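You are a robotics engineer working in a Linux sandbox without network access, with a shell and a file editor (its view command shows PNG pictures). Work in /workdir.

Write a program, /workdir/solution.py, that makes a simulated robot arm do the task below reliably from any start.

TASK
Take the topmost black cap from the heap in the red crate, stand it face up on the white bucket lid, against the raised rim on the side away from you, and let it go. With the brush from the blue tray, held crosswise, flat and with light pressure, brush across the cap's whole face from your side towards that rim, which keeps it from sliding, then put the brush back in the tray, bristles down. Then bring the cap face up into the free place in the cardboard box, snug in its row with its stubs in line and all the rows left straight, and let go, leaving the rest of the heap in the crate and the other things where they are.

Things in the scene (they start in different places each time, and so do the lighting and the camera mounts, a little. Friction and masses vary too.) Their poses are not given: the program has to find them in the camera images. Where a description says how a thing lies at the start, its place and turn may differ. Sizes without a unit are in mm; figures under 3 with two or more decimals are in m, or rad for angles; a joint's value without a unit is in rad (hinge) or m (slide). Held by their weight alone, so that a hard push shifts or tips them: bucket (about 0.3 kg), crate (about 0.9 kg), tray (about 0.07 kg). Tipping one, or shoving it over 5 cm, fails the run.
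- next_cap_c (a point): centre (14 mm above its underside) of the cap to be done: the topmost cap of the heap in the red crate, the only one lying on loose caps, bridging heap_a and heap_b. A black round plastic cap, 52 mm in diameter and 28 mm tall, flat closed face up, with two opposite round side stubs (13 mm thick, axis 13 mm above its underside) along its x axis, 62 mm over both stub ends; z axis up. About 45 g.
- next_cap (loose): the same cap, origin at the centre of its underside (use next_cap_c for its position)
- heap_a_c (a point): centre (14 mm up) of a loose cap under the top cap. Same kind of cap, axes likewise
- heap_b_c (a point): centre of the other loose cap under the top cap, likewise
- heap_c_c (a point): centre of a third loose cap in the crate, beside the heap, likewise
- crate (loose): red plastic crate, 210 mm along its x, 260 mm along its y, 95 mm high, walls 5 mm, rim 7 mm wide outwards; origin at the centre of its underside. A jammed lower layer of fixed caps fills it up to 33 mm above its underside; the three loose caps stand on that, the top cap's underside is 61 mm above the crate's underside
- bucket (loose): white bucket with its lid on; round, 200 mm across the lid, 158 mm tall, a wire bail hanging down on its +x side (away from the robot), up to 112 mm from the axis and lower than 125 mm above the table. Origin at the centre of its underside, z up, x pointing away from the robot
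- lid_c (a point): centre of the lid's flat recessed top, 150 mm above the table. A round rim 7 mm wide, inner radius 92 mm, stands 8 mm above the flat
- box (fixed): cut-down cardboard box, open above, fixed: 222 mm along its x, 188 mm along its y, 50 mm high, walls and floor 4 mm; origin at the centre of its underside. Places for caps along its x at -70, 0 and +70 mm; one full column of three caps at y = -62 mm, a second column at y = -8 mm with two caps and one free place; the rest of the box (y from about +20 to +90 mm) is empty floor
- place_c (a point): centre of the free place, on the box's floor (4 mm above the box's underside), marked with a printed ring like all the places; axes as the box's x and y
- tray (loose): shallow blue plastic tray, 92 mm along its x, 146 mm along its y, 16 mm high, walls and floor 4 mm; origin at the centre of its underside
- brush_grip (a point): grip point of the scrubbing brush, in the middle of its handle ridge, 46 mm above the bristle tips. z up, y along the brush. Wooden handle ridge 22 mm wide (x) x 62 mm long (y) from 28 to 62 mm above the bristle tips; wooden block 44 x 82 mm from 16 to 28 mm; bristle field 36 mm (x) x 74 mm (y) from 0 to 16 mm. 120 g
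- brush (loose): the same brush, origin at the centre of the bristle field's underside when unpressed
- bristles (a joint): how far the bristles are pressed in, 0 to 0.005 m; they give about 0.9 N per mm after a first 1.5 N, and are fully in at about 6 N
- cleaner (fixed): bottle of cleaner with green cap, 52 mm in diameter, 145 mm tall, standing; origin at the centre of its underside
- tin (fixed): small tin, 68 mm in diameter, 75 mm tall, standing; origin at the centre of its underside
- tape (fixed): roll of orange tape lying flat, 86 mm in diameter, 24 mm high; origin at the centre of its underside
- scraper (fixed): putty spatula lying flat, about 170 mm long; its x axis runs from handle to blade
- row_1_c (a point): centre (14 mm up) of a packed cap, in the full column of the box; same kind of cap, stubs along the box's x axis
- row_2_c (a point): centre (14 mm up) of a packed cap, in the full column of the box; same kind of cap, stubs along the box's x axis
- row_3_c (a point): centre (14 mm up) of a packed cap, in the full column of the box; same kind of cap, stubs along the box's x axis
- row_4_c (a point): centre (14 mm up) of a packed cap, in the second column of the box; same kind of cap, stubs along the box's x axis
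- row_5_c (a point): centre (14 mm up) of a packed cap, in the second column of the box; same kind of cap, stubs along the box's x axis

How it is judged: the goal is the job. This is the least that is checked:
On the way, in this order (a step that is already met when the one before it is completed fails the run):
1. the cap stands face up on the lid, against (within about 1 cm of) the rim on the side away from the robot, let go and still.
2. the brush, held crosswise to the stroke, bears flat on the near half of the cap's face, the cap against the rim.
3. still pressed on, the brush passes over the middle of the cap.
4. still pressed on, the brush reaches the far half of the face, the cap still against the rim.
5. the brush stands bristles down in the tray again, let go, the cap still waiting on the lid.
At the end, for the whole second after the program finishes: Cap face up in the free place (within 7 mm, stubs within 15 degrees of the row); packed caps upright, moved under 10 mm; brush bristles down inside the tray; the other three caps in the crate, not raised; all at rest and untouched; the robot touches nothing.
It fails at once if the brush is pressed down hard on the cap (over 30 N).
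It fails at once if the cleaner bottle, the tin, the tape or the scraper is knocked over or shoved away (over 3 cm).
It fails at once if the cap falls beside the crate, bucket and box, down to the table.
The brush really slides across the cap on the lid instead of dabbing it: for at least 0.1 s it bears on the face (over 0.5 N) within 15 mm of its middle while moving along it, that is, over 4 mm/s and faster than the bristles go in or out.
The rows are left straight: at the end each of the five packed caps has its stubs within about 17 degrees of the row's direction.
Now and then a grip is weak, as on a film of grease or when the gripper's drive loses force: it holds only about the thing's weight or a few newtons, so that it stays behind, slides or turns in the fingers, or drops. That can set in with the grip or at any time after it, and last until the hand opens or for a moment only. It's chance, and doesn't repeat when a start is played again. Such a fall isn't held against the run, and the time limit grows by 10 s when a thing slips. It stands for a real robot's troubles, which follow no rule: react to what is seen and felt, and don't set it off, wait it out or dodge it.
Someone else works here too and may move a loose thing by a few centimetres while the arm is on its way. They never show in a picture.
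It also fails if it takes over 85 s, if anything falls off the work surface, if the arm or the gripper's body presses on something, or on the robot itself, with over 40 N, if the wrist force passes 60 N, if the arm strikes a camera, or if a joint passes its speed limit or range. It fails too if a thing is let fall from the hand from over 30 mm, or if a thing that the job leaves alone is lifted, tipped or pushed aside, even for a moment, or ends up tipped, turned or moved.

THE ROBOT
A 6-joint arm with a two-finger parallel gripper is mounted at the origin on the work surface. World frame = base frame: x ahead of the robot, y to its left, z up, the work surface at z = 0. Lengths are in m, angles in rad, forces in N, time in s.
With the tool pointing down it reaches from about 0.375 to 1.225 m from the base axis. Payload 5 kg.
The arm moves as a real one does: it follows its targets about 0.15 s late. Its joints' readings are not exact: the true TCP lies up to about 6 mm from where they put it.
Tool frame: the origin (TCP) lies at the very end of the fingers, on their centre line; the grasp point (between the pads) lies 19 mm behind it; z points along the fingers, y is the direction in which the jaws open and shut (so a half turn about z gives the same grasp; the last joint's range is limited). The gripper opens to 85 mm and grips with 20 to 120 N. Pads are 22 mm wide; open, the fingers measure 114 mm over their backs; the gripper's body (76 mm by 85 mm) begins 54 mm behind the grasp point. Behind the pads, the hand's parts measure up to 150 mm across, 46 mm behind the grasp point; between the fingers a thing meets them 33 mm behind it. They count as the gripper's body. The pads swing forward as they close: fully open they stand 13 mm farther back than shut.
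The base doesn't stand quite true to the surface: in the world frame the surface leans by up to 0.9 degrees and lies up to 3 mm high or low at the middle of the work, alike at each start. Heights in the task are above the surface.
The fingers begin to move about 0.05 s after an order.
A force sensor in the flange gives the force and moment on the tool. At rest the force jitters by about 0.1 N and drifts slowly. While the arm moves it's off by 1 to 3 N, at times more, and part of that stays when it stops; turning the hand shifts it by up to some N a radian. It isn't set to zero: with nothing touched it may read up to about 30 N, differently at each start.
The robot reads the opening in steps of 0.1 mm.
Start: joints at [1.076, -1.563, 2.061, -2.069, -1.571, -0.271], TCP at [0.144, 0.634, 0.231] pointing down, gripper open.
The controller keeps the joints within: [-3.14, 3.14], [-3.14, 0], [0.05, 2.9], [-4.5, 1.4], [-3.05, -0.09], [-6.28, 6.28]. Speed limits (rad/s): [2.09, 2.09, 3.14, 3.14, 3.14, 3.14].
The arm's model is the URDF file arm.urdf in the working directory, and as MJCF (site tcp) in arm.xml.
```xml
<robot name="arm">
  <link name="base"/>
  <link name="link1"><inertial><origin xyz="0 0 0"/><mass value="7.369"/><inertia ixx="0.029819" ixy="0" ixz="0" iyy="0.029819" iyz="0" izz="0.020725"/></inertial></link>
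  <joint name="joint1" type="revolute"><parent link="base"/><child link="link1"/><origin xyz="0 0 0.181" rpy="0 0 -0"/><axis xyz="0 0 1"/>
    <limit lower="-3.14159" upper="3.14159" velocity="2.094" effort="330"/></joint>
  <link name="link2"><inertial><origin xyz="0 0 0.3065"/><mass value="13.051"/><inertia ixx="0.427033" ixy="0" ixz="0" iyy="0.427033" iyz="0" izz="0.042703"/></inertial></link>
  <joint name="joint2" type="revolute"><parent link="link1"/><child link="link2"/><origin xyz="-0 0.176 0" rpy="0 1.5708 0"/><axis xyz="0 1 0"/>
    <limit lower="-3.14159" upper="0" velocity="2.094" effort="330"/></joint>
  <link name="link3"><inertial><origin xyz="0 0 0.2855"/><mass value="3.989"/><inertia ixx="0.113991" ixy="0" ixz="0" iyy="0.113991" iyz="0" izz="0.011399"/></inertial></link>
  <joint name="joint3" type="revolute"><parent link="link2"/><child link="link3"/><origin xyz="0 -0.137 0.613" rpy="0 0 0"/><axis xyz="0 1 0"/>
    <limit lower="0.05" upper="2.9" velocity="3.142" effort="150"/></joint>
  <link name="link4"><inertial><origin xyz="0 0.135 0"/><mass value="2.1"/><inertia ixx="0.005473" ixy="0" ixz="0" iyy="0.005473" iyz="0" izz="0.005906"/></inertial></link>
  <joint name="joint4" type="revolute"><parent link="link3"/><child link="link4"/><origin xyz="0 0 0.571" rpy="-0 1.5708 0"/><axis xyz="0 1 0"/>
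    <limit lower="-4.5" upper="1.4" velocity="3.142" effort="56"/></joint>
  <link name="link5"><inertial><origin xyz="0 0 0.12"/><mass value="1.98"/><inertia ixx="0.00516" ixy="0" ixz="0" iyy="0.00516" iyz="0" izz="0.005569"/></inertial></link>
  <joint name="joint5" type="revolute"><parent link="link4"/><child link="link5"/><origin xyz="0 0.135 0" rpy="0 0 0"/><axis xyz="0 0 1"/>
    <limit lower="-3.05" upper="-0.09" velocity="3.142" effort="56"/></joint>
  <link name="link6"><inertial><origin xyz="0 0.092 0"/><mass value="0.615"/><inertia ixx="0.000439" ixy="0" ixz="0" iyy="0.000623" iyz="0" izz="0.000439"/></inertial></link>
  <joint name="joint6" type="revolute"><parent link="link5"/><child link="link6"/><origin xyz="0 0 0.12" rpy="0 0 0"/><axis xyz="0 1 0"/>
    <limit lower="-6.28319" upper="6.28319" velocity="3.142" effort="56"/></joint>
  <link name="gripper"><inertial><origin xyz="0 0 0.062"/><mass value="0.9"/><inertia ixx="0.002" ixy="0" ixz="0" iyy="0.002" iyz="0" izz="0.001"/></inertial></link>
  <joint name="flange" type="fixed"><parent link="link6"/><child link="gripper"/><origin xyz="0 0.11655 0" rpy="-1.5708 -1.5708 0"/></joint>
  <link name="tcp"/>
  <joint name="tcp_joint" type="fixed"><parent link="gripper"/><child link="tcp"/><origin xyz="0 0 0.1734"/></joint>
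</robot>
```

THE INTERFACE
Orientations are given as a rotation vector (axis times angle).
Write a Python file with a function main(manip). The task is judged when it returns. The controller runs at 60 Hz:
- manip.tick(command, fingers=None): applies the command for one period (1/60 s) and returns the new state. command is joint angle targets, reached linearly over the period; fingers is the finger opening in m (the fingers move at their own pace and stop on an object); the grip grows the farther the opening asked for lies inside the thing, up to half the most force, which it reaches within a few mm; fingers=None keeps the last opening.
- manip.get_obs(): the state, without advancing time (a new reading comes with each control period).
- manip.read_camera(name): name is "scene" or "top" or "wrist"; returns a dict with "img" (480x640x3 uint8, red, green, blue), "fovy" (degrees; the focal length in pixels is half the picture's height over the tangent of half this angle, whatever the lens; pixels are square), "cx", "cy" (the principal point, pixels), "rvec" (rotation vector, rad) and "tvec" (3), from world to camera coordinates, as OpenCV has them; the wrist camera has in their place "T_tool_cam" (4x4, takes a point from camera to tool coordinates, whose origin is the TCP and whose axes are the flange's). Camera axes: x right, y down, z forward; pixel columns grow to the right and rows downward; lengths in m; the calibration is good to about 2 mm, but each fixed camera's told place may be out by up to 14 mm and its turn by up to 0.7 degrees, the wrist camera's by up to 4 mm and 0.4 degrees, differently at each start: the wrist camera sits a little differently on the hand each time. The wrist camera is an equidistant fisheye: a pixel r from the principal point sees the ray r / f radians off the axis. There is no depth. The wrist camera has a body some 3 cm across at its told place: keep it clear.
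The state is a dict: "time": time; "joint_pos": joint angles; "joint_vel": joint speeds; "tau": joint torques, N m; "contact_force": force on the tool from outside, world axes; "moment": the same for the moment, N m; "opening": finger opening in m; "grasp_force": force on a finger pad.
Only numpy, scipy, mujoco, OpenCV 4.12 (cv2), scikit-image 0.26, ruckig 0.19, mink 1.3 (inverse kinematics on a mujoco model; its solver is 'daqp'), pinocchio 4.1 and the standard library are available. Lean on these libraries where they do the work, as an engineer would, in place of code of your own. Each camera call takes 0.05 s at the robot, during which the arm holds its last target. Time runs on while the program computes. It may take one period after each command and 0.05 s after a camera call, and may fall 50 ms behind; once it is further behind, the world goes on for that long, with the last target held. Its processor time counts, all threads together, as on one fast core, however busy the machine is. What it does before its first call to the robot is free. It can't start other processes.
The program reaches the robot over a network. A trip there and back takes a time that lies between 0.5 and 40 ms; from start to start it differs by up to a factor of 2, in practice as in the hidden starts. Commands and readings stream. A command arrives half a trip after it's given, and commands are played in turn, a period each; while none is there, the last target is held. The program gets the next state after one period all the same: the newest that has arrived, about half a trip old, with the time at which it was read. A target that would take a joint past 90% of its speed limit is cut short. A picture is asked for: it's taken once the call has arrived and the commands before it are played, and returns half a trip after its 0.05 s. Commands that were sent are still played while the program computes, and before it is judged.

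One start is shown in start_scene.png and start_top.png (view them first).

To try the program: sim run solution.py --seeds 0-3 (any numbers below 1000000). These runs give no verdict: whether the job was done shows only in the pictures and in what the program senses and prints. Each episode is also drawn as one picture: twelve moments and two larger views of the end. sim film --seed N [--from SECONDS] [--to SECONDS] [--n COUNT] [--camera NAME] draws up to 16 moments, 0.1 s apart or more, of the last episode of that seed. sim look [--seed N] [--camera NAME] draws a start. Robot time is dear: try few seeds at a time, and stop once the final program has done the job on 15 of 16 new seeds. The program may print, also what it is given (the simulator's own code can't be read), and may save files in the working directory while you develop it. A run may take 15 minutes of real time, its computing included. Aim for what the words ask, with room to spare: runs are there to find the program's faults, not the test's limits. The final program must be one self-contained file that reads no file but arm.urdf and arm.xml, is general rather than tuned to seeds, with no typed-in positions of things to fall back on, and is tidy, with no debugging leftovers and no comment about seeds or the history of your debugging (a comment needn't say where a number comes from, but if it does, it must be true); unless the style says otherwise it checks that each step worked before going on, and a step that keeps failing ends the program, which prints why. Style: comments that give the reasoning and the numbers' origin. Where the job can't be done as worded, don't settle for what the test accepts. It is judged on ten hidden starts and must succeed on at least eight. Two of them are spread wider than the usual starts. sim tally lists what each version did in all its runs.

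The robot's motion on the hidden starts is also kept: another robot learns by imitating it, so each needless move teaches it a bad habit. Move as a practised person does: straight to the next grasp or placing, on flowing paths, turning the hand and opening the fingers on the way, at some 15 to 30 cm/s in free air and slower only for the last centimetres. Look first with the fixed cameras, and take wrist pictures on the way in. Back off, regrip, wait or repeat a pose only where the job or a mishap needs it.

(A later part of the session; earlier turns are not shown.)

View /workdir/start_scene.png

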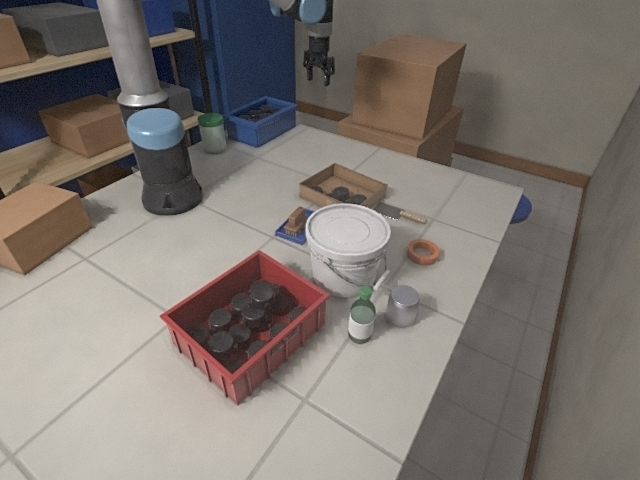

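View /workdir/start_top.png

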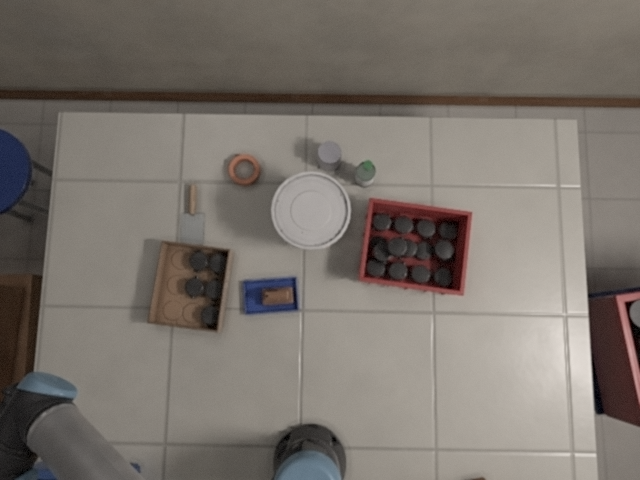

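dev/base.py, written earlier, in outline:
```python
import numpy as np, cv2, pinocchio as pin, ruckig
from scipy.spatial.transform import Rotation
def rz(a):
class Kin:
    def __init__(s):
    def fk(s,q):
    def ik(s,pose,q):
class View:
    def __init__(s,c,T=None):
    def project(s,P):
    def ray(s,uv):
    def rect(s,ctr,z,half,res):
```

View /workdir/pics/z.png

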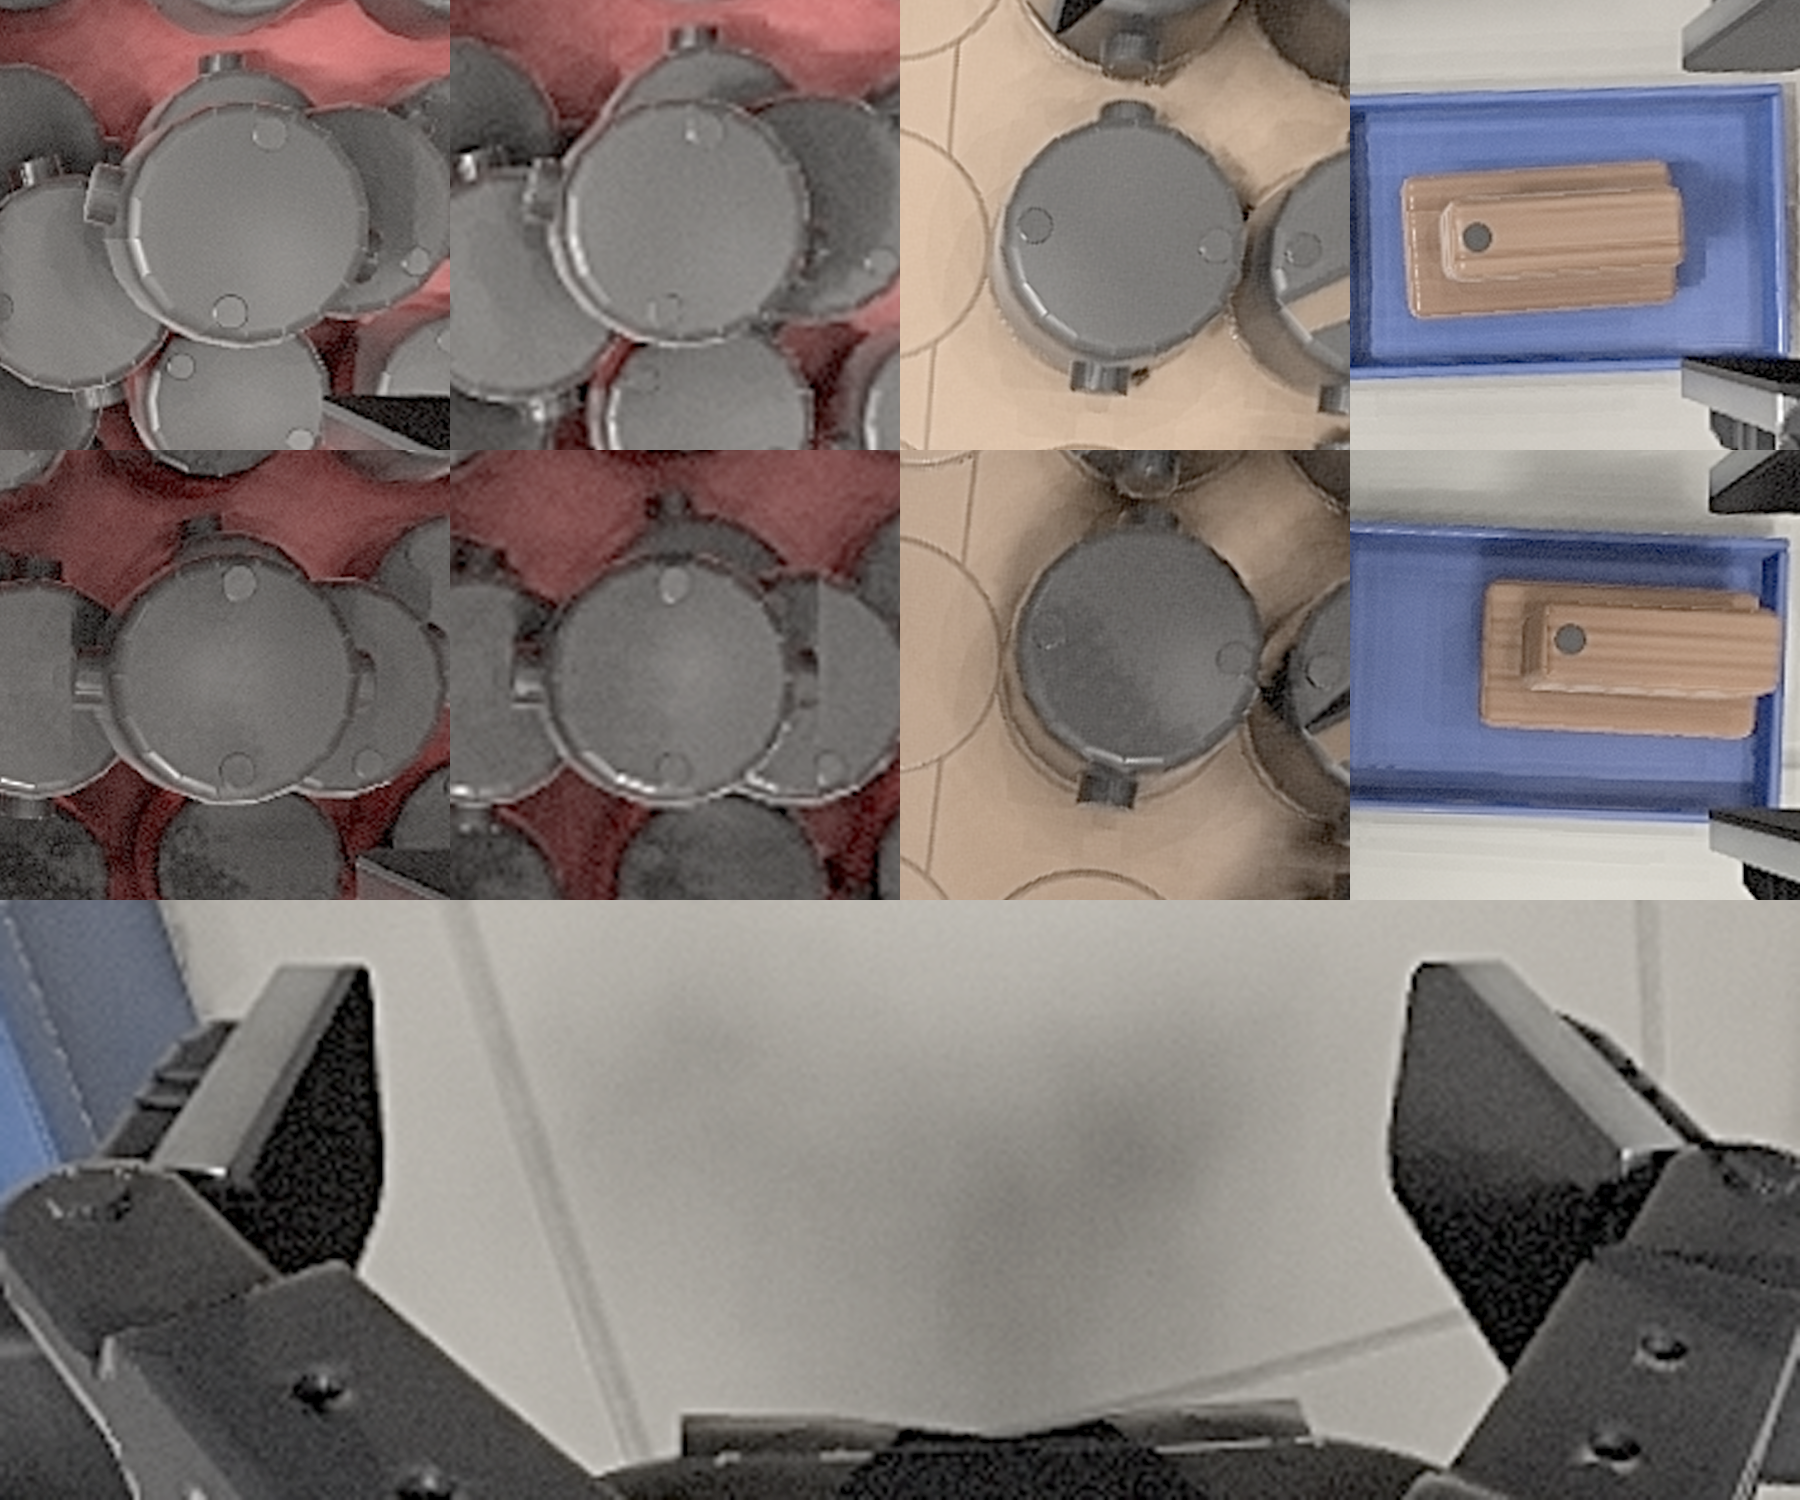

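```bash
cd /workdir/dev; cat > vis.py <<'E'
from base import *
def rot(p): return Rotation.from_euler('ZYX',p[3:6]).as_matrix()
def place(P,p): return P@rot(p).T+p[:3]
def circle(r,z,n,c=(0,0)):
    a=(np.arange(n)+.5)*2*np.pi/n; o=np.zeros(n)
    return np.c_[c[0]+r*np.cos(a),c[1]+r*np.sin(a),o+z,-np.sin(a),np.cos(a),o]
def line(a,b,n):
    a,b=np.array(a,float),np.array(b,float); u=(np.arange(n)+.5)/n
    return np.c_[a+u[:,None]*(b-a),np.tile((b-a)/np.linalg.norm(b-a),(n,1))]
def rectangle(sx,sy,z,step,trim=.003):
    x,y=sx/2,sy/2;nx,ny=max(2,round(sx/step)),max(2,round(sy/step))
    return np.vstack([line((x,trim-y,z),(x,y-trim,z),ny),line((x-trim,y,z),(trim-x,y,z),nx),line((-x,y-trim,z),(-x,trim-y,z),ny),line((trim-x,-y,z),(x-trim,-y,z),nx)])
def refine(v,feat,E,pose,sigma,spans=(6,3,2),signed=False,vis=None):
    pose=np.array(pose,float);p0=pose.copy();sigma=np.array(sigma);free=np.flatnonzero(sigma)
    for span in spans:
        P=place(E[:,:3],pose);uv=v.project(P);t=v.project(P+1e-4*E[:,3:]@rot(pose).T)-uv
        n=np.c_[-t[:,1],t[:,0]]/np.linalg.norm(t,axis=1)[:,None]
        k=(uv>span+1).all(1)&(uv<[638-span,478-span]).all(1)
        if vis: k&=vis(uv)
        s=np.arange(-span-1,span+1.01,.5)
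        pr=cv2.remap(feat,(uv[k,None]+s[:,None]*n[k,None]).astype('f'),None,cv2.INTER_LINEAR).reshape(k.sum(),len(s),-1)
        g=pr[:,:-2]-pr[:,2:]; g=np.maximum(g[...,0],0) if signed else np.linalg.norm(g,axis=2)/np.sqrt(g.shape[2])
        s=s[1:-1]; i=1+np.argmax((g*np.exp(-.5*(s/span)**2))[:,1:-1],1); r=np.arange(len(i))
        a,b,c=g[r,i-1],g[r,i],g[r,i+1]; d=s[i]+.5*np.clip(.5*(c-a)/np.maximum(2*b-a-c,1e-6),-1,1)
        w0=b**2/(b**2+25)
        J=np.stack([((v.project(place(E[k,:3],pose+1e-5*np.eye(6)[j]))-uv[k])*n[k]).sum(1)*1e5 for j in free],1)
        x=np.zeros(len(free))
        for it in range(4):
            w=w0/(1+((d-J@x)/(span/4))**2)
            x=np.linalg.solve(J.T@(J*w[:,None])+np.diag(sigma[free]**-2.),J.T@(w*d)+(p0-pose)[free]/sigma[free]**2)
        pose[free]+=x
    res=np.full(len(E),np.nan);res[k]=d-J@x
    return pose,np.mean((np.abs(d-J@x)<1)&(w0>.3)),res
def rgb(v): return cv2.GaussianBlur(v.img.astype('f'),(0,0),.7)
def draw(im,v,E,pose,col=(0,255,0),k=1):
    for u in v.project(place(E[:,:3],pose)): cv2.circle(im,tuple(((u+.5)*k*16-8).astype(int).tolist()),14,col,-1,cv2.LINE_AA,4)
E
python3 - <<'E'
import pickle;from vis import *
np.set_printoptions(suppress=True,precision=2,linewidth=170)
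K=Kin()
# finger mount
def pads(z=-.013,h=.0427):
    E=[]
    for s in(1,-1):
        E+=[line((.009,s*h,z),(-.009,s*h,z),14),line((-.011,s*h,z-.004),(-.011,s*h,z-.024),14),line((.011,s*(h+.001),z),(.011,s*(h+.006),z),8),line((.011,s*(h+.0072),z-.003),(.011,s*(h+.0072),z-.012),6)]
    return np.vstack(E)
ims=[]
for i in range(12):
    c=pickle.load(open(f'../data/s{i}.pkl','rb'))['wrist'];v=View(c,c['T_tool_cam'])
    p,qq,res=refine(v,rgb(v),pads(),np.zeros(6),[.01,.01,.01,0.007,0,0],(12,10,6,3,2))
    print(p*1e3,qq,[np.nanmean(r).round(1) for r in np.split(res,[14,28,36,42,56,70,78])])
    im=cv2.resize(c['img'],None,fx=3,fy=3,interpolation=cv2.INTER_CUBIC);draw(im,v,pads(),p,k=3);ims.append(np.hstack([im[840:1140,520:760],im[840:1140,1290:1530]]))
cv2.imwrite('../pics/z.png',np.vstack([np.hstack(ims[r*4:r*4+4]) for r in range(3)])[...,::-1])
CR=np.vstack([rectangle(.224,.274,.095,.008),rectangle(.2,.25,.095,.008)])
LID=np.vstack([circle(.099,.158,72),circle(.092,.158,72)])
for n in (14048,14138):
    log,pics,S=pickle.load(open(f'../data/survey_{n}.pkl','rb'))
    W=[p for p in pics if p[0]=='wrist' and p[1]!='start']
    for name,E,idx in(('crate',CR,(2,4,5,6,1,3)),('lid',LID,(9,10,8,11,7)),('box',np.vstack([rectangle(.222,.188,.05,.008),rectangle(.214,.18,.05,.008)]),(15,16,17)),('tray',np.vstack([rectangle(.092,.146,.016,.006),rectangle(.084,.138,.016,.006)]),(12,13,0,7,8,14))):
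      p0=np.r_[S[name][:2],0,S[name][2],0,0]
      for i in idx:
        p=W[i];a,b=p[3],p[4];Ta,Tb=K.fk(a['joint_pos']),K.fk(b['joint_pos'])
        v=View(p[2],Ta@p[2]['T_tool_cam']); vel=(Tb-Ta)[:3,3]/(b['time']-a['time'])
        g=p0.copy(); g[:3]-=vel*.015
        po,qq,res=refine(v,rgb(v),E,g,[.1,.1,.1,.1,0,0],(20,14,10,6,4,2) if i==idx[0] else (6,6,4,3,2),vis=lambda uv:(uv[:,1]<285)|((abs(uv[:,0]-345)<50)&(uv[:,1]<375)))
        if i==idx[0]:p0=po
        print(n,name,i,p[1],po[:4]*1e3,round(qq,2),'vel',vel,round(b['time']-a['time'],3),[np.nanmedian(r).round(1) for r in np.split(res,2)] if len(res)%2==0 else '')
E
```

View /workdir/pics/z.png

```text
[-3.31  1.43 -1.32 -9.5   0.    0.  ] 0.5833333333333334 [np.float64(0.3), np.float64(-2.0), np.float64(1.2), np.float64(-0.5), np.float64(-0.0), np.float64(1.0), np.float64(-0.2), np.float64(-0.5)]
[-2.32 -2.48 -0.89 -3.64  0.    0.  ] 0.5595238095238095 [np.float64(0.2), np.float64(-1.5), np.float64(2.0), np.float64(-0.0), np.float64(-0.1), np.float64(0.4), np.float64(-1.7), np.float64(0.0)]
[-4.05  0.83  0.16 -3.01  0.    0.  ] 0.5714285714285714 [np.float64(0.2), np.float64(-1.4), np.float64(1.6), np.float64(0.0), np.float64(-0.2), np.float64(1.1), np.float64(-0.2), np.float64(0.2)]
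[-0.79  0.34 -2.13 -7.74  0.    0.  ] 0.5714285714285714 [np.float64(0.3), np.float64(-1.7), np.float64(2.0), np.float64(-0.1), np.float64(-0.2), np.float64(1.0), np.float64(-0.5), np.float64(0.5)]
[-0.2   0.31  2.71 -8.68  0.    0.  ] 0.5357142857142857 [np.float64(0.4), np.float64(-1.6), np.float64(1.4), np.float64(-0.2), np.float64(-0.1), np.float64(0.8), np.float64(-0.4), np.float64(0.5)]
[ 1.79  1.19  1.37 -5.54  0.    0.  ] 0.5833333333333334 [np.float64(0.1), np.float64(-1.4), np.float64(2.2), np.float64(0.1), np.float64(-0.2), np.float64(0.7), np.float64(-0.3), np.float64(0.3)]
[-1.08  1.44 -3.14 -9.28  0.    0.  ] 0.5714285714285714 [np.float64(0.3), np.float64(-1.5), np.float64(2.3), np.float64(-0.1), np.float64(-0.1), np.float64(0.4), np.float64(-0.6), np.float64(0.4)]
[-1.12 -0.88 -1.49 -7.18  0.    0.  ] 0.6071428571428571 [np.float64(0.3), np.float64(-1.8), np.float64(1.4), np.float64(-0.2), np.float64(-0.3), np.float64(1.2), np.float64(-0.5), np.float64(0.4)]
[-2.04 -1.07 -1.17 -3.74  0.    0.  ] 0.5238095238095238 [np.float64(0.2), np.float64(-1.2), np.float64(2.1), np.float64(0.1), np.float64(-0.0), np.float64(1.3), np.float64(-0.2), np.float64(1.3)]
[ -1.08   1.87  -1.3  -10.28   0.     0.  ] 0.6666666666666666 [np.float64(0.3), np.float64(-0.9), np.float64(2.5), np.float64(0.1), np.float64(-0.0), np.float64(0.9), np.float64(-0.3), np.float64(0.3)]
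[-3.05 -2.3   1.47 -2.31  0.    0.  ] 0.6071428571428571 [np.float64(0.3), np.float64(-1.7), np.float64(1.6), np.float64(-0.1), np.float64(-0.2), np.float64(0.6), np.float64(-1.4), np.float64(0.0)]
[-4.21  1.42  0.91 -3.96  0.    0.  ] 0.5714285714285714 [np.float64(0.2), np.float64(-1.3), np.float64(1.9), np.float64(0.0), np.float64(0.0), np.float64(1.4), np.float64(-0.1), np.float64(0.3)]
14048 crate 2 crate [ 507.76 -242.11   -2.71  -21.24] 0.71 vel [-0.  0.  0.] 0.067 [np.float64(-0.7), np.float64(0.6)]
14048 crate 4 crate [ 508.13 -242.44   -4.47  -18.4 ] 0.52 vel [ 0. -0. -0.] 0.067 [np.float64(-0.1), np.float64(2.0)]
14048 crate 5 crate [ 508.08 -242.85   -4.02  -17.86] 0.53 vel [ 0. -0. -0.] 0.067 [np.float64(-0.1), np.float64(2.6)]
14048 crate 6 crate [ 500.1  -232.63  -27.83  -17.36] 0.92 vel [ 0.  0. -0.] 0.067 [np.float64(-0.1), np.float64(0.1)]
14048 crate 1 move [ 507.77 -239.81   -5.54  -19.21] 0.75 vel [ 0.05 -0.11  0.01] 0.067 [np.float64(-0.3), np.float64(1.2)]
14048 crate 3 move [ 507.83 -241.35   -2.73  -18.13] 0.66 vel [ 0.   -0.   -0.19] 0.075 [np.float64(-0.3), np.float64(1.2)]
14048 lid 9 lid [590.58 140.64  -0.22  -0.  ] 0.43 vel [0. 0. 0.] 0.067 [np.float64(-0.1), np.float64(0.1)]
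14048 lid 10 lid [591.49 140.48  -1.87   0.  ] 0.44 vel [ 0. -0. -0.] 0.067 [np.float64(0.3), np.float64(-0.2)]
14048 lid 8 move [587.35 133.21  -0.65  -0.  ] 0.4 vel [0.11 0.27 0.  ] 0.075 [np.float64(-0.7), np.float64(0.1)]
14048 lid 11 lid [591.   140.95  -5.21   0.  ] 0.45 vel [0.   0.   0.21] 0.067 [np.float64(0.1), np.float64(-0.1)]
14048 lid 7 move [587.4  134.68  -2.3   -0.02] 0.46 vel [0.13 0.31 0.  ] 0.067 [np.float64(0.5), np.float64(-0.2)]
14048 box 15 box [491.05 414.67   0.39 -80.92] 0.99 vel [0. 0. 0.] 0.067 [np.float64(0.3), np.float64(-0.3)]
14048 box 16 box [489.15 414.41   0.13 -82.03] 0.98 vel [ 0.  0. -0.] 0.067 [np.float64(0.4), np.float64(-0.4)]
14048 box 17 box [489.27 414.23   0.14 -82.46] 0.92 vel [ 0.  0. -0.] 0.075 [np.float64(0.4), np.float64(-0.5)]
14048 tray 12 tray [441.27   9.39   1.42  26.83] 0.8 vel [-0. -0.  0.] 0.075 [np.float64(-0.3), np.float64(0.2)]
14048 tray 13 tray [441.47   9.01  -1.21  26.67] 0.93 vel [ 0.  0. -0.] 0.067 [np.float64(-0.1), np.float64(0.3)]
14048 tray 0 move [439.44  14.15  -0.33  24.82] 0.89 vel [ 0.1  -0.25  0.01] 0.067 [np.float64(-0.1), np.float64(0.2)]
14048 tray 7 move [443.04   7.53   0.27  30.58] 0.77 vel [0.13 0.31 0.  ] 0.067 [np.float64(0.2), np.float64(-0.5)]
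14048 tray 8 move [442.23   2.95  -4.32  77.48] 0.5 vel [0.11 0.27 0.  ] 0.075 [np.float64(0.2), np.float64(-0.1)]
14048 tray 14 move [441.25   5.86   1.85  26.49] 0.96 vel [ 0.05  0.33 -0.02] 0.067 [np.float64(-0.1), np.float64(0.3)]
14138 crate 2 crate [ 618.77 -253.07    1.74   76.5 ] 0.66 vel [ 0. -0.  0.] 0.083 [np.float64(-0.6), np.float64(0.6)]
14138 crate 4 crate [ 619.27 -252.9    -0.41   77.64] 0.52 vel [ 0. -0. -0.] 0.075 [np.float64(-0.2), np.float64(2.2)]
14138 crate 5 crate [ 619.3  -253.09    0.11   77.47] 0.53 vel [ 0. -0. -0.] 0.083 [np.float64(-0.1), np.float64(2.6)]
14138 crate 6 crate [ 611.3  -240.58  -27.51   77.58] 0.98 vel [-0. -0. -0.] 0.083 [np.float64(-0.0), np.float64(0.0)]
14138 crate 1 move [ 618.01 -248.79   -1.54   77.54] 0.76 vel [ 0.06 -0.11  0.  ] 0.075 [np.float64(-0.3), np.float64(1.0)]
14138 crate 3 move [ 619.04 -252.57    3.93   76.68] 0.64 vel [ 0.   -0.   -0.18] 0.083 [np.float64(-0.2), np.float64(1.5)]
14138 lid 9 lid [705.02  65.51  -0.4   -0.01] 0.37 vel [ 0.  0. -0.] 0.083 [np.float64(-0.6), np.float64(0.7)]
14138 lid 10 lid [704.09  65.2    0.44  -0.03] 0.41 vel [ 0. -0. -0.] 0.075 [np.float64(-0.3), np.float64(0.9)]
14138 lid 8 move [700.29  61.86   4.39  -0.03] 0.82 vel [0.14 0.27 0.  ] 0.083 [np.float64(-0.7), np.float64(0.3)]
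14138 lid 11 lid [705.05  64.95  -6.39  -0.03] 0.39 vel [ 0.01 -0.    0.22] 0.083 [np.float64(-0.7), np.float64(0.8)]
14138 lid 7 move [698.8   61.07   2.85  -0.02] 0.75 vel [0.15 0.29 0.  ] 0.075 [np.float64(-0.5), np.float64(0.1)]
14138 box 15 box [ 395.85  276.42    5.44 -117.89] 0.89 vel [-0.  0. -0.] 0.083 [np.float64(0.4), np.float64(-0.4)]
14138 box 16 box [ 396.35  276.95    5.33 -119.02] 1.0 vel [ 0.  0. -0.] 0.075 [np.float64(0.1), np.float64(-0.1)]
14138 box 17 box [ 396.45  276.83    5.25 -119.92] 1.0 vel [ 0. -0. -0.] 0.083 [np.float64(0.2), np.float64(-0.2)]
14138 tray 12 tray [531.73   9.47   3.1  -36.22] 0.83 vel [-0.  0. -0.] 0.083 [np.float64(-0.2), np.float64(0.3)]
14138 tray 13 tray [532.05   9.26   2.9  -38.2 ] 0.78 vel [ 0.  0. -0.] 0.075 [np.float64(-0.4), np.float64(0.7)]
14138 tray 0 move [526.65  13.74   2.15 -43.78] 0.64 vel [ 0.13 -0.24  0.01] 0.083 [np.float64(-0.3), np.float64(0.2)]
14138 tray 7 move [524.43  -2.42   3.94 -41.59] 0.82 vel [0.15 0.29 0.  ] 0.075 [np.float64(-0.5), np.float64(0.3)]
14138 tray 8 move [523.79  -1.08  -4.58 -26.58] 0.49 vel [0.14 0.27 0.  ] 0.083 [np.float64(-0.4), np.float64(1.7)]
14138 tray 14 move [536.07   4.82   9.27 -32.56] 0.85 vel [-0.14  0.29 -0.03] 0.083 [np.float64(-0.1), np.float64(-0.0)]
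```

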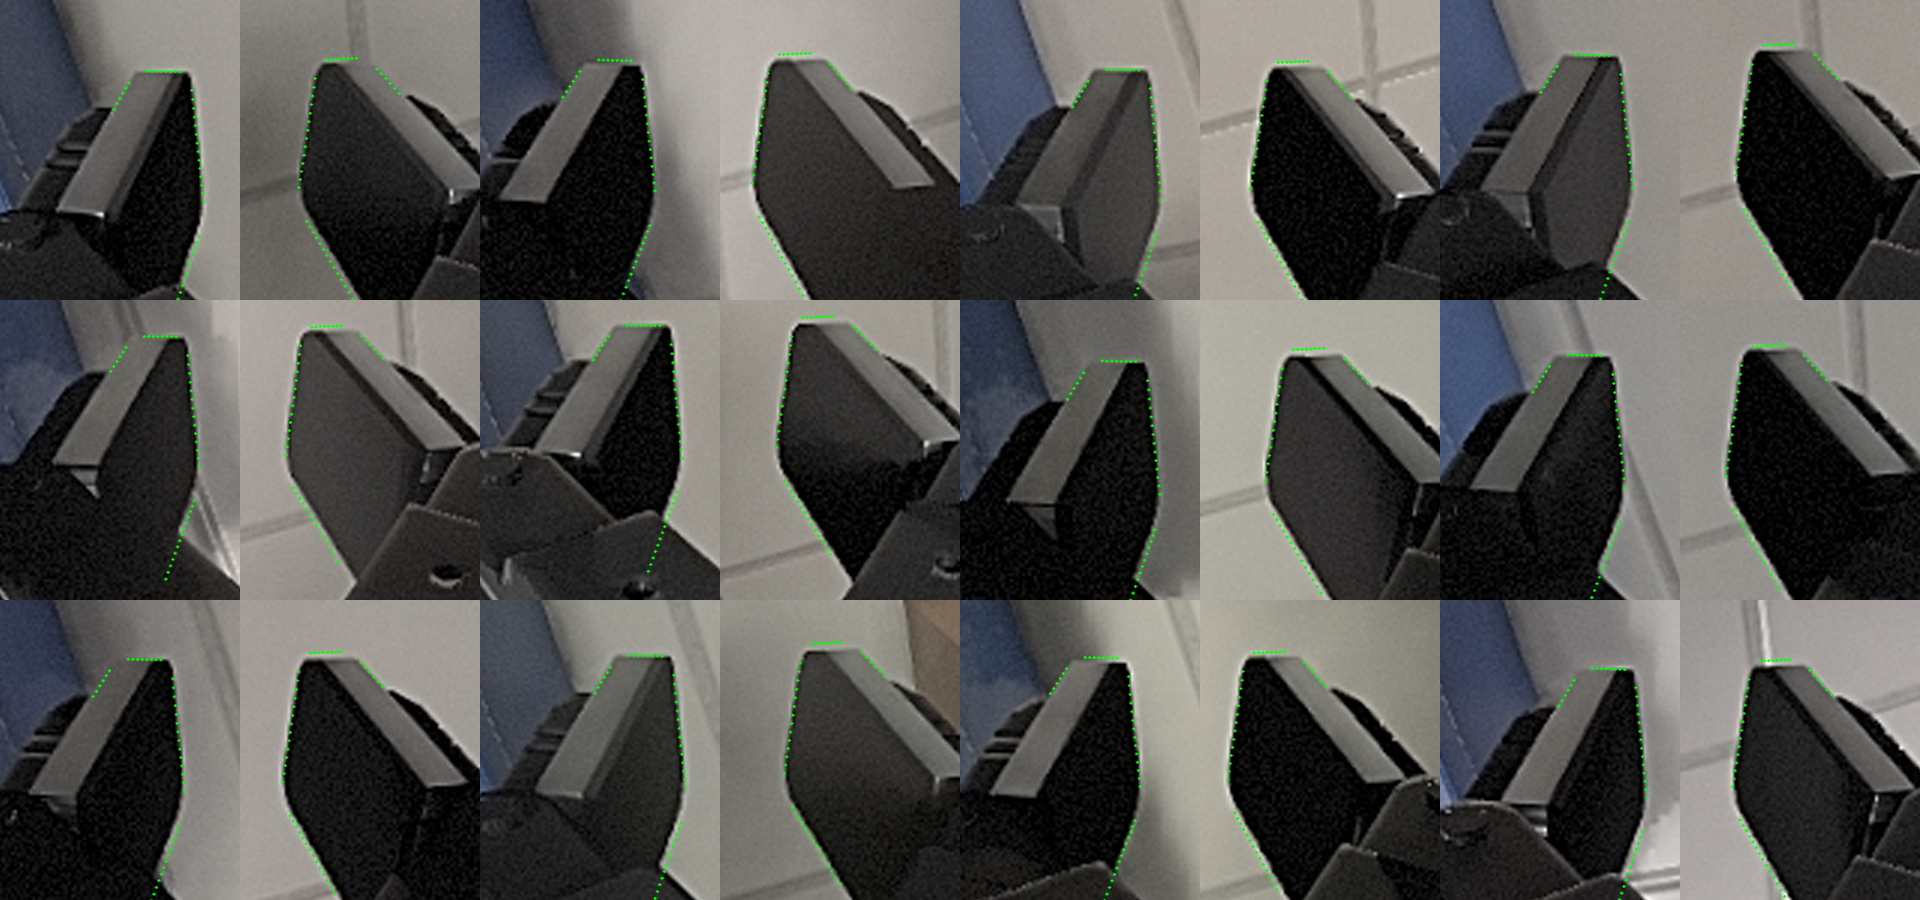

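```bash
cd /workdir/dev; python3 - <<'E'
import pickle;from vis import *
from scipy.optimize import minimize
np.set_printoptions(suppress=True,precision=2,linewidth=170)
K=Kin()
def pads(a,z=-.013,h=.0427):
    E=[]
    for s in(1,-1):
        E+=[line((.008,s*h,z),(-.008,s*h,z),14),line((-a[0],s*h,z-.004),(-a[0],s*h,z-.016),10),line((a[0],s*(h+.001),z+a[2]),(a[0],s*(h+.005),z+a[2]),10),line((a[0],s*(h+a[1]),z-.003),(a[0],s*(h+a[1]),z-.010),6)]
    return np.vstack(E)
vs=[]
for i in range(12):
    c=pickle.load(open(f'../data/s{i}.pkl','rb'))['wrist'];v=View(c,c['T_tool_cam']);vs.append((v,rgb(v)))
for a in ([.011,.0072,0],[.0105,.0072,0],[.0105,.007,.0005],[.010,.007,0],[.0105,.0075,.001],[.011,.0075,.001],[.011,.0075,.002]):
    R=[refine(v,f,pads(a),np.zeros(6),[.01,.01,.01,0.004,0,0],(12,10,6,4,4)) for v,f in vs]
    P=np.array([r[0] for r in R])*1e3; res=np.array([r[2] for r in R])
    print(a,P.mean(0),P.std(0),np.mean([r[1] for r in R]).round(2),np.array([np.nanmedian(r) for r in np.split(res,[14,24,34,40,54,64,74],1)]))
rows=[]
for n in (14048,14138):
    log,pics,S=pickle.load(open(f'../data/survey_{n}.pkl','rb'))
    W=[p for p in pics if p[0]=='wrist' and p[1]!='start']
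    def V(i): p=W[i]; return View(p[2],K.fk(p[4]['joint_pos'])@p[2]['T_tool_cam'])
    vis=lambda uv:(uv[:,1]<285)|((abs(uv[:,0]-345)<50)&(uv[:,1]<375))
    c={14048:[.508,-.2425,-.003,-.018,0,0],14138:[.619,-.253,0,.077,0,0]}[n]
    for d in (.224,.222,.220,.202,.2,.198):
        print(n,d,[ (lambda r:(r[0][:3]*1e3,round(r[1],2)))(refine(V(i),rgb(V(i)),rectangle(d,d+.05,.095,.005),c,[.1,.1,.1,.1,0,0],(4,3,2,2),vis=vis)) for i in (2,4,5)])
    c={14048:[.591,.1405,-.001,0,0,0],14138:[.7045,.0653,0,0,0,0]}[n]
    for r,z in((.05,.15),(.048,.15),(.099,.158),(.1,.158),(.092,.158)):
        print(n,r,[ (lambda r:(r[0][:3]*1e3,round(r[1],2)))(refine(V(i),rgb(V(i)),circle(r,z,150),c,[.1,.1,.1,0,0,0],(6,4,3,2,2),vis=vis)) for i in (9,10)])
    rows.append(np.hstack([V(9).rect(c,.158+c[2],.11,.00025)[:880,:880],V(10).rect(c,.15+c[2],.11,.00025)[:880,:880]]))
cv2.imwrite('../pics/z.png',np.vstack(rows)[...,::-1])
E
```

View /workdir/pics/z.png

```text
[0.011, 0.0072, 0] [-1.98  0.15 -0.68 -0.85  0.    0.  ] [1.64 1.44 1.64 1.93 0.   0.  ] 0.72 [ 0.51 -2.18  0.6  -0.81 -0.45  1.3  -0.37  0.19]
[0.0105, 0.0072, 0] [-1.49  0.18 -0.65 -1.48  0.    0.  ] [1.66 1.43 1.66 2.31 0.   0.  ] 0.95 [ 0.55 -0.66  0.7  -0.71 -0.36  0.48 -0.34  0.32]
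[0.0105, 0.007, 0.0005] [-1.58  0.16 -0.78 -1.8   0.    0.  ] [1.66 1.42 1.64 1.74 0.   0.  ] 0.83 [ 0.61 -0.84  0.9  -1.25 -0.5   0.5  -0.44  0.82]
[0.01, 0.007, 0] [-1.37  0.18 -0.17 -0.25  0.    0.  ] [1.66 1.43 1.66 2.84 0.   0.  ] 0.86 [ 0.11  0.1   0.14 -1.95 -0.06 -0.2  -0.05  1.24]
[0.0105, 0.0075, 0.001] [-1.84  0.17 -0.74 -1.88  0.    0.  ] [1.66 1.43 1.63 1.69 0.   0.  ] 0.81 [ 0.58 -1.14  0.81 -0.82 -0.44  0.8  -0.39  0.19]
[0.011, 0.0075, 0.001] [-2.45  0.15 -0.67 -0.78  0.    0.  ] [1.65 1.45 1.62 1.91 0.   0.  ] 0.68 [ 0.49 -2.9   0.49 -1.14 -0.44  1.78 -0.33  0.26]
[0.011, 0.0075, 0.002] [-2.87  0.11 -0.73 -0.54  0.    0.  ] [1.66 1.46 1.64 1.74 0.   0.  ] 0.63 [ 0.46 -3.61  0.48 -2.07 -0.52  2.04 -0.35  0.76]
14048 0.224 [(array([ 508.21, -242.17,   -5.67]), np.float64(0.94)), (array([ 508.22, -242.59,   -4.76]), np.float64(0.99)), (array([ 508.14, -242.88,   -4.24]), np.float64(1.0))]
14048 0.222 [(array([ 508.02, -241.45,   -2.78]), np.float64(0.94)), (array([ 508.05, -241.89,   -2.78]), np.float64(0.98)), (array([ 507.95, -242.19,   -2.61]), np.float64(1.0))]
14048 0.22 [(array([ 507.86, -240.74,    0.08]), np.float64(0.94)), (array([ 507.88, -241.2 ,   -0.71]), np.float64(0.99)), (array([ 507.78, -241.47,   -1.06]), np.float64(1.0))]
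14048 0.202 [(array([ 508.23, -241.94,   -3.83]), np.float64(1.0)), (array([ 508.2 , -242.31,   -3.4 ]), np.float64(1.0)), (array([ 508.03, -242.54,   -2.86]), np.float64(1.0))]
14048 0.2 [(array([ 508.05, -241.1 ,   -0.97]), np.float64(1.0)), (array([ 507.99, -241.54,   -1.11]), np.float64(1.0)), (array([ 507.85, -241.75,   -1.12]), np.float64(1.0))]
14048 0.198 [(array([ 507.87, -240.27,    1.93]), np.float64(1.0)), (array([ 507.8 , -240.76,    1.19]), np.float64(1.0)), (array([ 507.66, -240.96,    0.61]), np.float64(1.0))]
14048 0.05 [(array([589.06, 147.13,   5.47]), np.float64(0.84)), (array([589.12, 146.79,   3.71]), np.float64(0.91))]
14048 0.048 [(array([590.74, 149.15,  15.75]), np.float64(0.84)), (array([590.77, 148.67,  11.19]), np.float64(0.85))]
14048 0.099 [(array([588.24, 142.63,  -9.6 ]), np.float64(0.61)), (array([588.79, 143.47,  -7.34]), np.float64(0.58))]
14048 0.1 [(array([586.5 , 140.09,  -8.77]), np.float64(0.41)), (array([588.51, 143.  ,  -9.16]), np.float64(0.58))]
14048 0.092 [(array([591.56, 141.23,  -0.25]), np.float64(0.66)), (array([591.87, 140.58,  -2.19]), np.float64(0.58))]
14138 0.224 [(array([ 619.3 , -252.84,   -1.6 ]), np.float64(0.97)), (array([ 619.41, -253.01,   -0.72]), np.float64(1.0)), (array([ 619.37, -253.15,   -0.09]), np.float64(1.0))]
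14138 0.222 [(array([ 619.17, -252.16,    1.2 ]), np.float64(0.97)), (array([ 619.25, -252.34,    1.31]), np.float64(1.0)), (array([ 619.21, -252.49,    1.45]), np.float64(1.0))]
14138 0.22 [(array([ 619.04, -251.49,    4.02]), np.float64(0.96)), (array([ 619.1 , -251.67,    3.33]), np.float64(1.0)), (array([ 619.07, -251.83,    2.99]), np.float64(1.0))]
14138 0.202 [(array([ 619.08, -252.73,    0.38]), np.float64(1.0)), (array([ 619.2 , -252.79,    0.72]), np.float64(1.0)), (array([ 619.09, -252.88,    1.23]), np.float64(1.0))]
14138 0.2 [(array([ 618.93, -251.94,    3.25]), np.float64(1.0)), (array([ 619.06, -252.04,    2.93]), np.float64(1.0)), (array([ 618.95, -252.14,    2.92]), np.float64(1.0))]
14138 0.198 [(array([ 618.76, -251.14,    6.12]), np.float64(1.0)), (array([ 618.89, -251.31,    5.18]), np.float64(1.0)), (array([ 618.8 , -251.39,    4.61]), np.float64(1.0))]
14138 0.05 [(array([706.14,  71.14,   3.41]), np.float64(0.76)), (array([706.53,  71.01,   3.62]), np.float64(0.9))]
14138 0.048 [(array([707.82,  73.45,  13.75]), np.float64(0.76)), (array([708.2 ,  73.31,  11.16]), np.float64(0.9))]
14138 0.099 [(array([704.98,  65.22,  -1.14]), np.float64(0.45)), (array([704.16,  65.08,   0.23]), np.float64(0.49))]
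14138 0.1 [(array([704.62,  64.59,  -3.84]), np.float64(0.5)), (array([703.73,  64.41,  -1.67]), np.float64(0.48))]
14138 0.092 [(array([703.78,  68.02,   1.09]), np.float64(0.52)), (array([704.07,  67.63,   2.78]), np.float64(0.5))]
```

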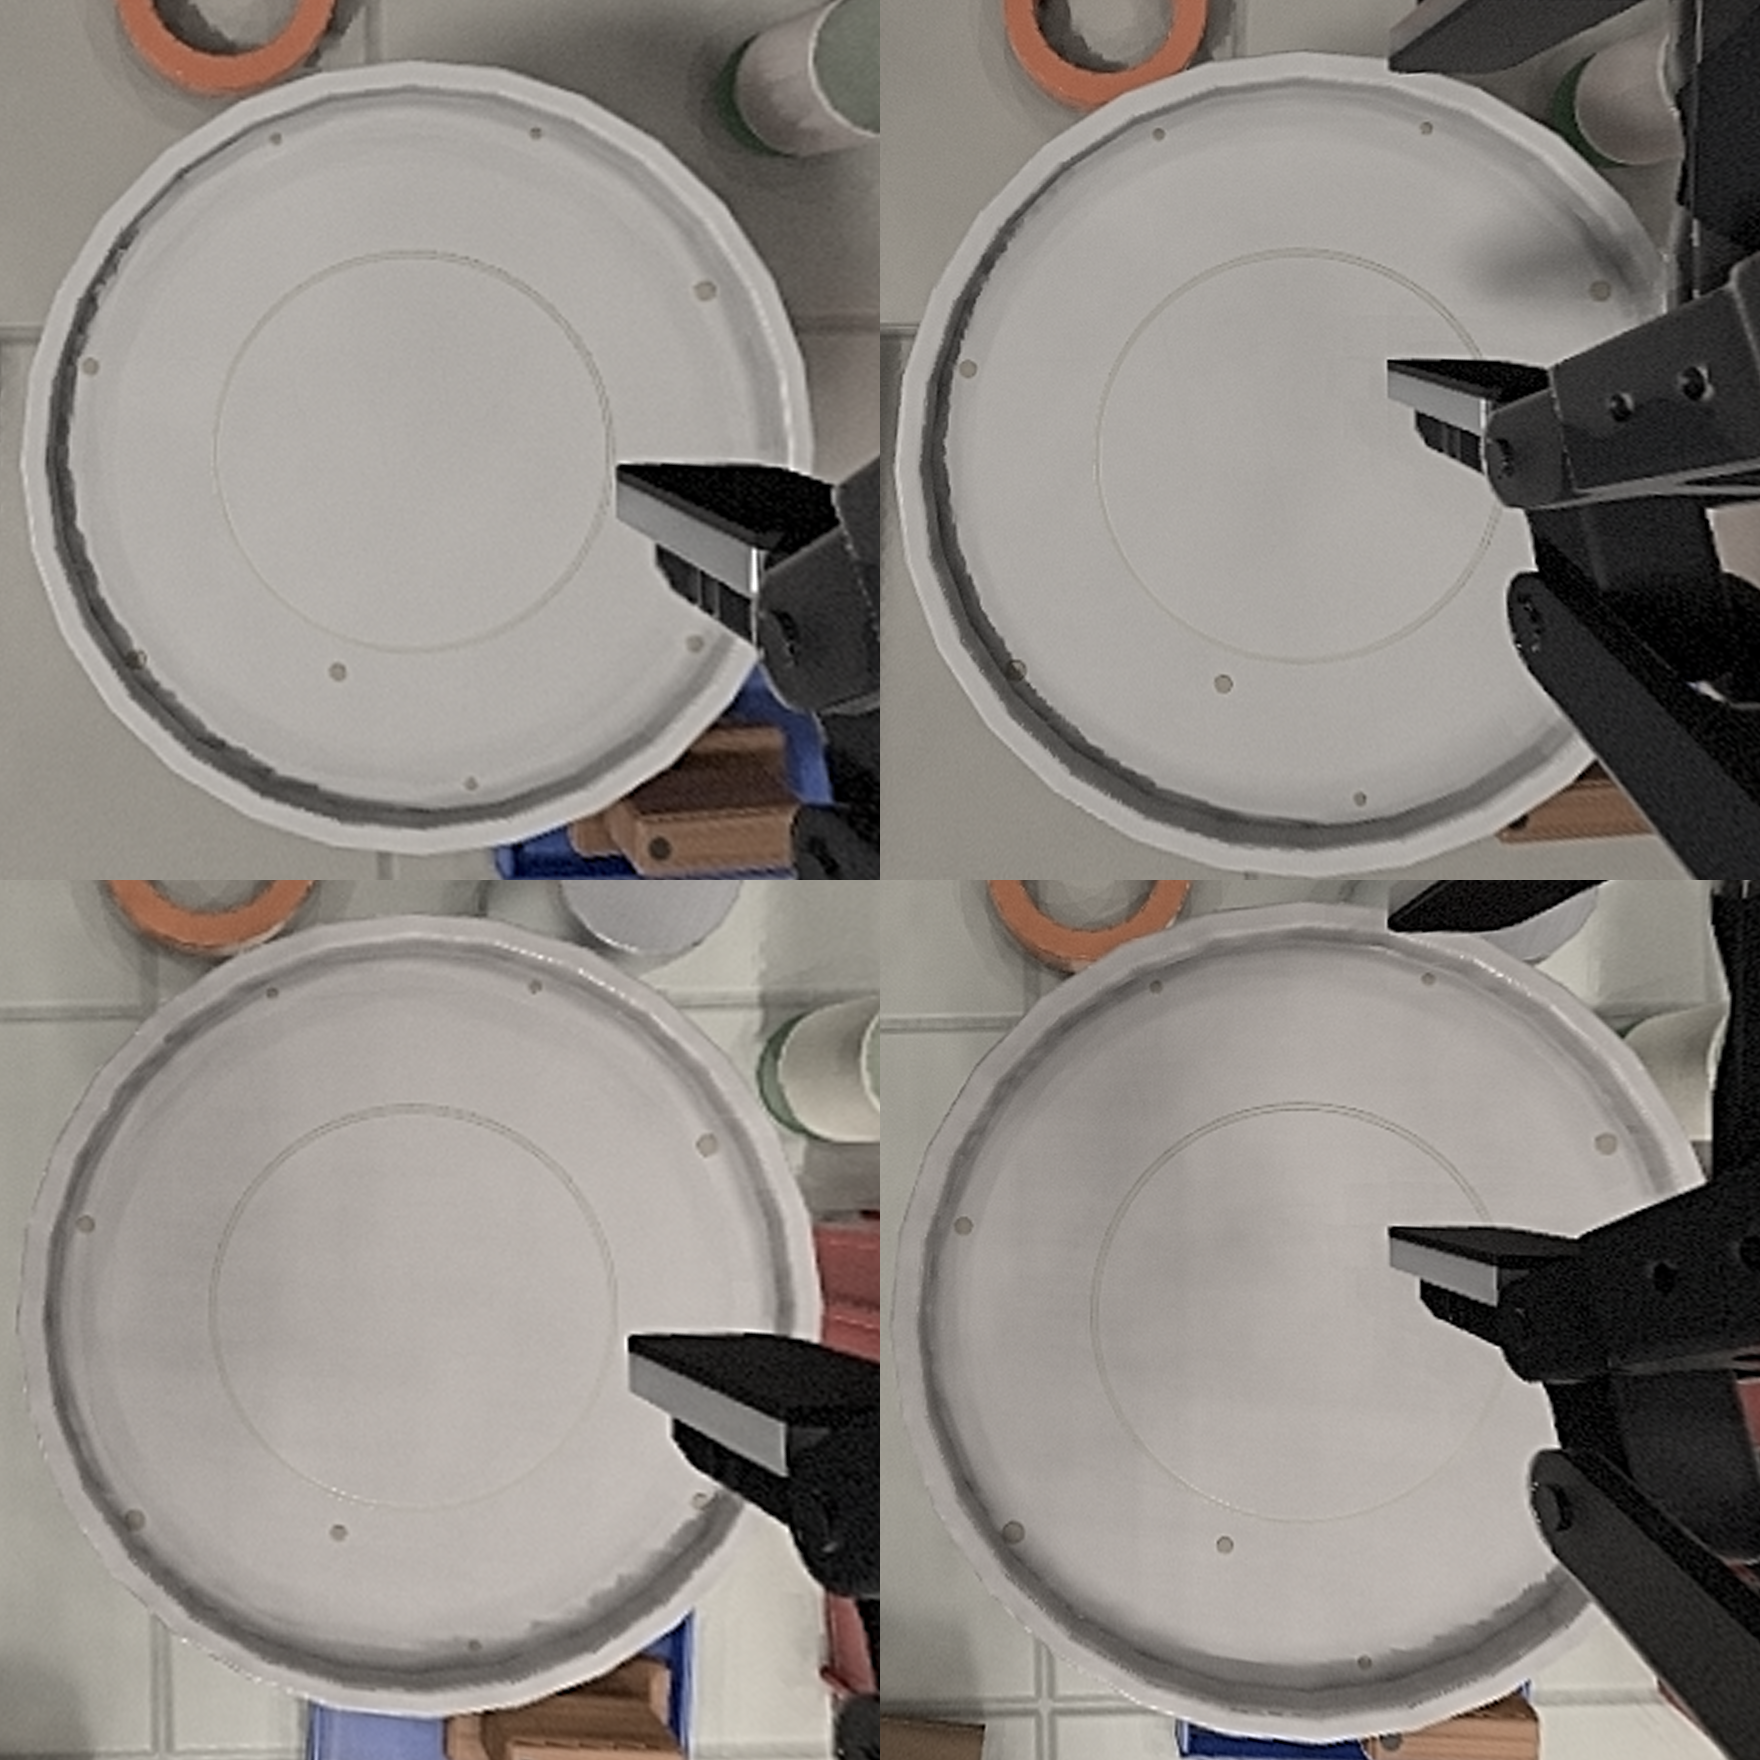

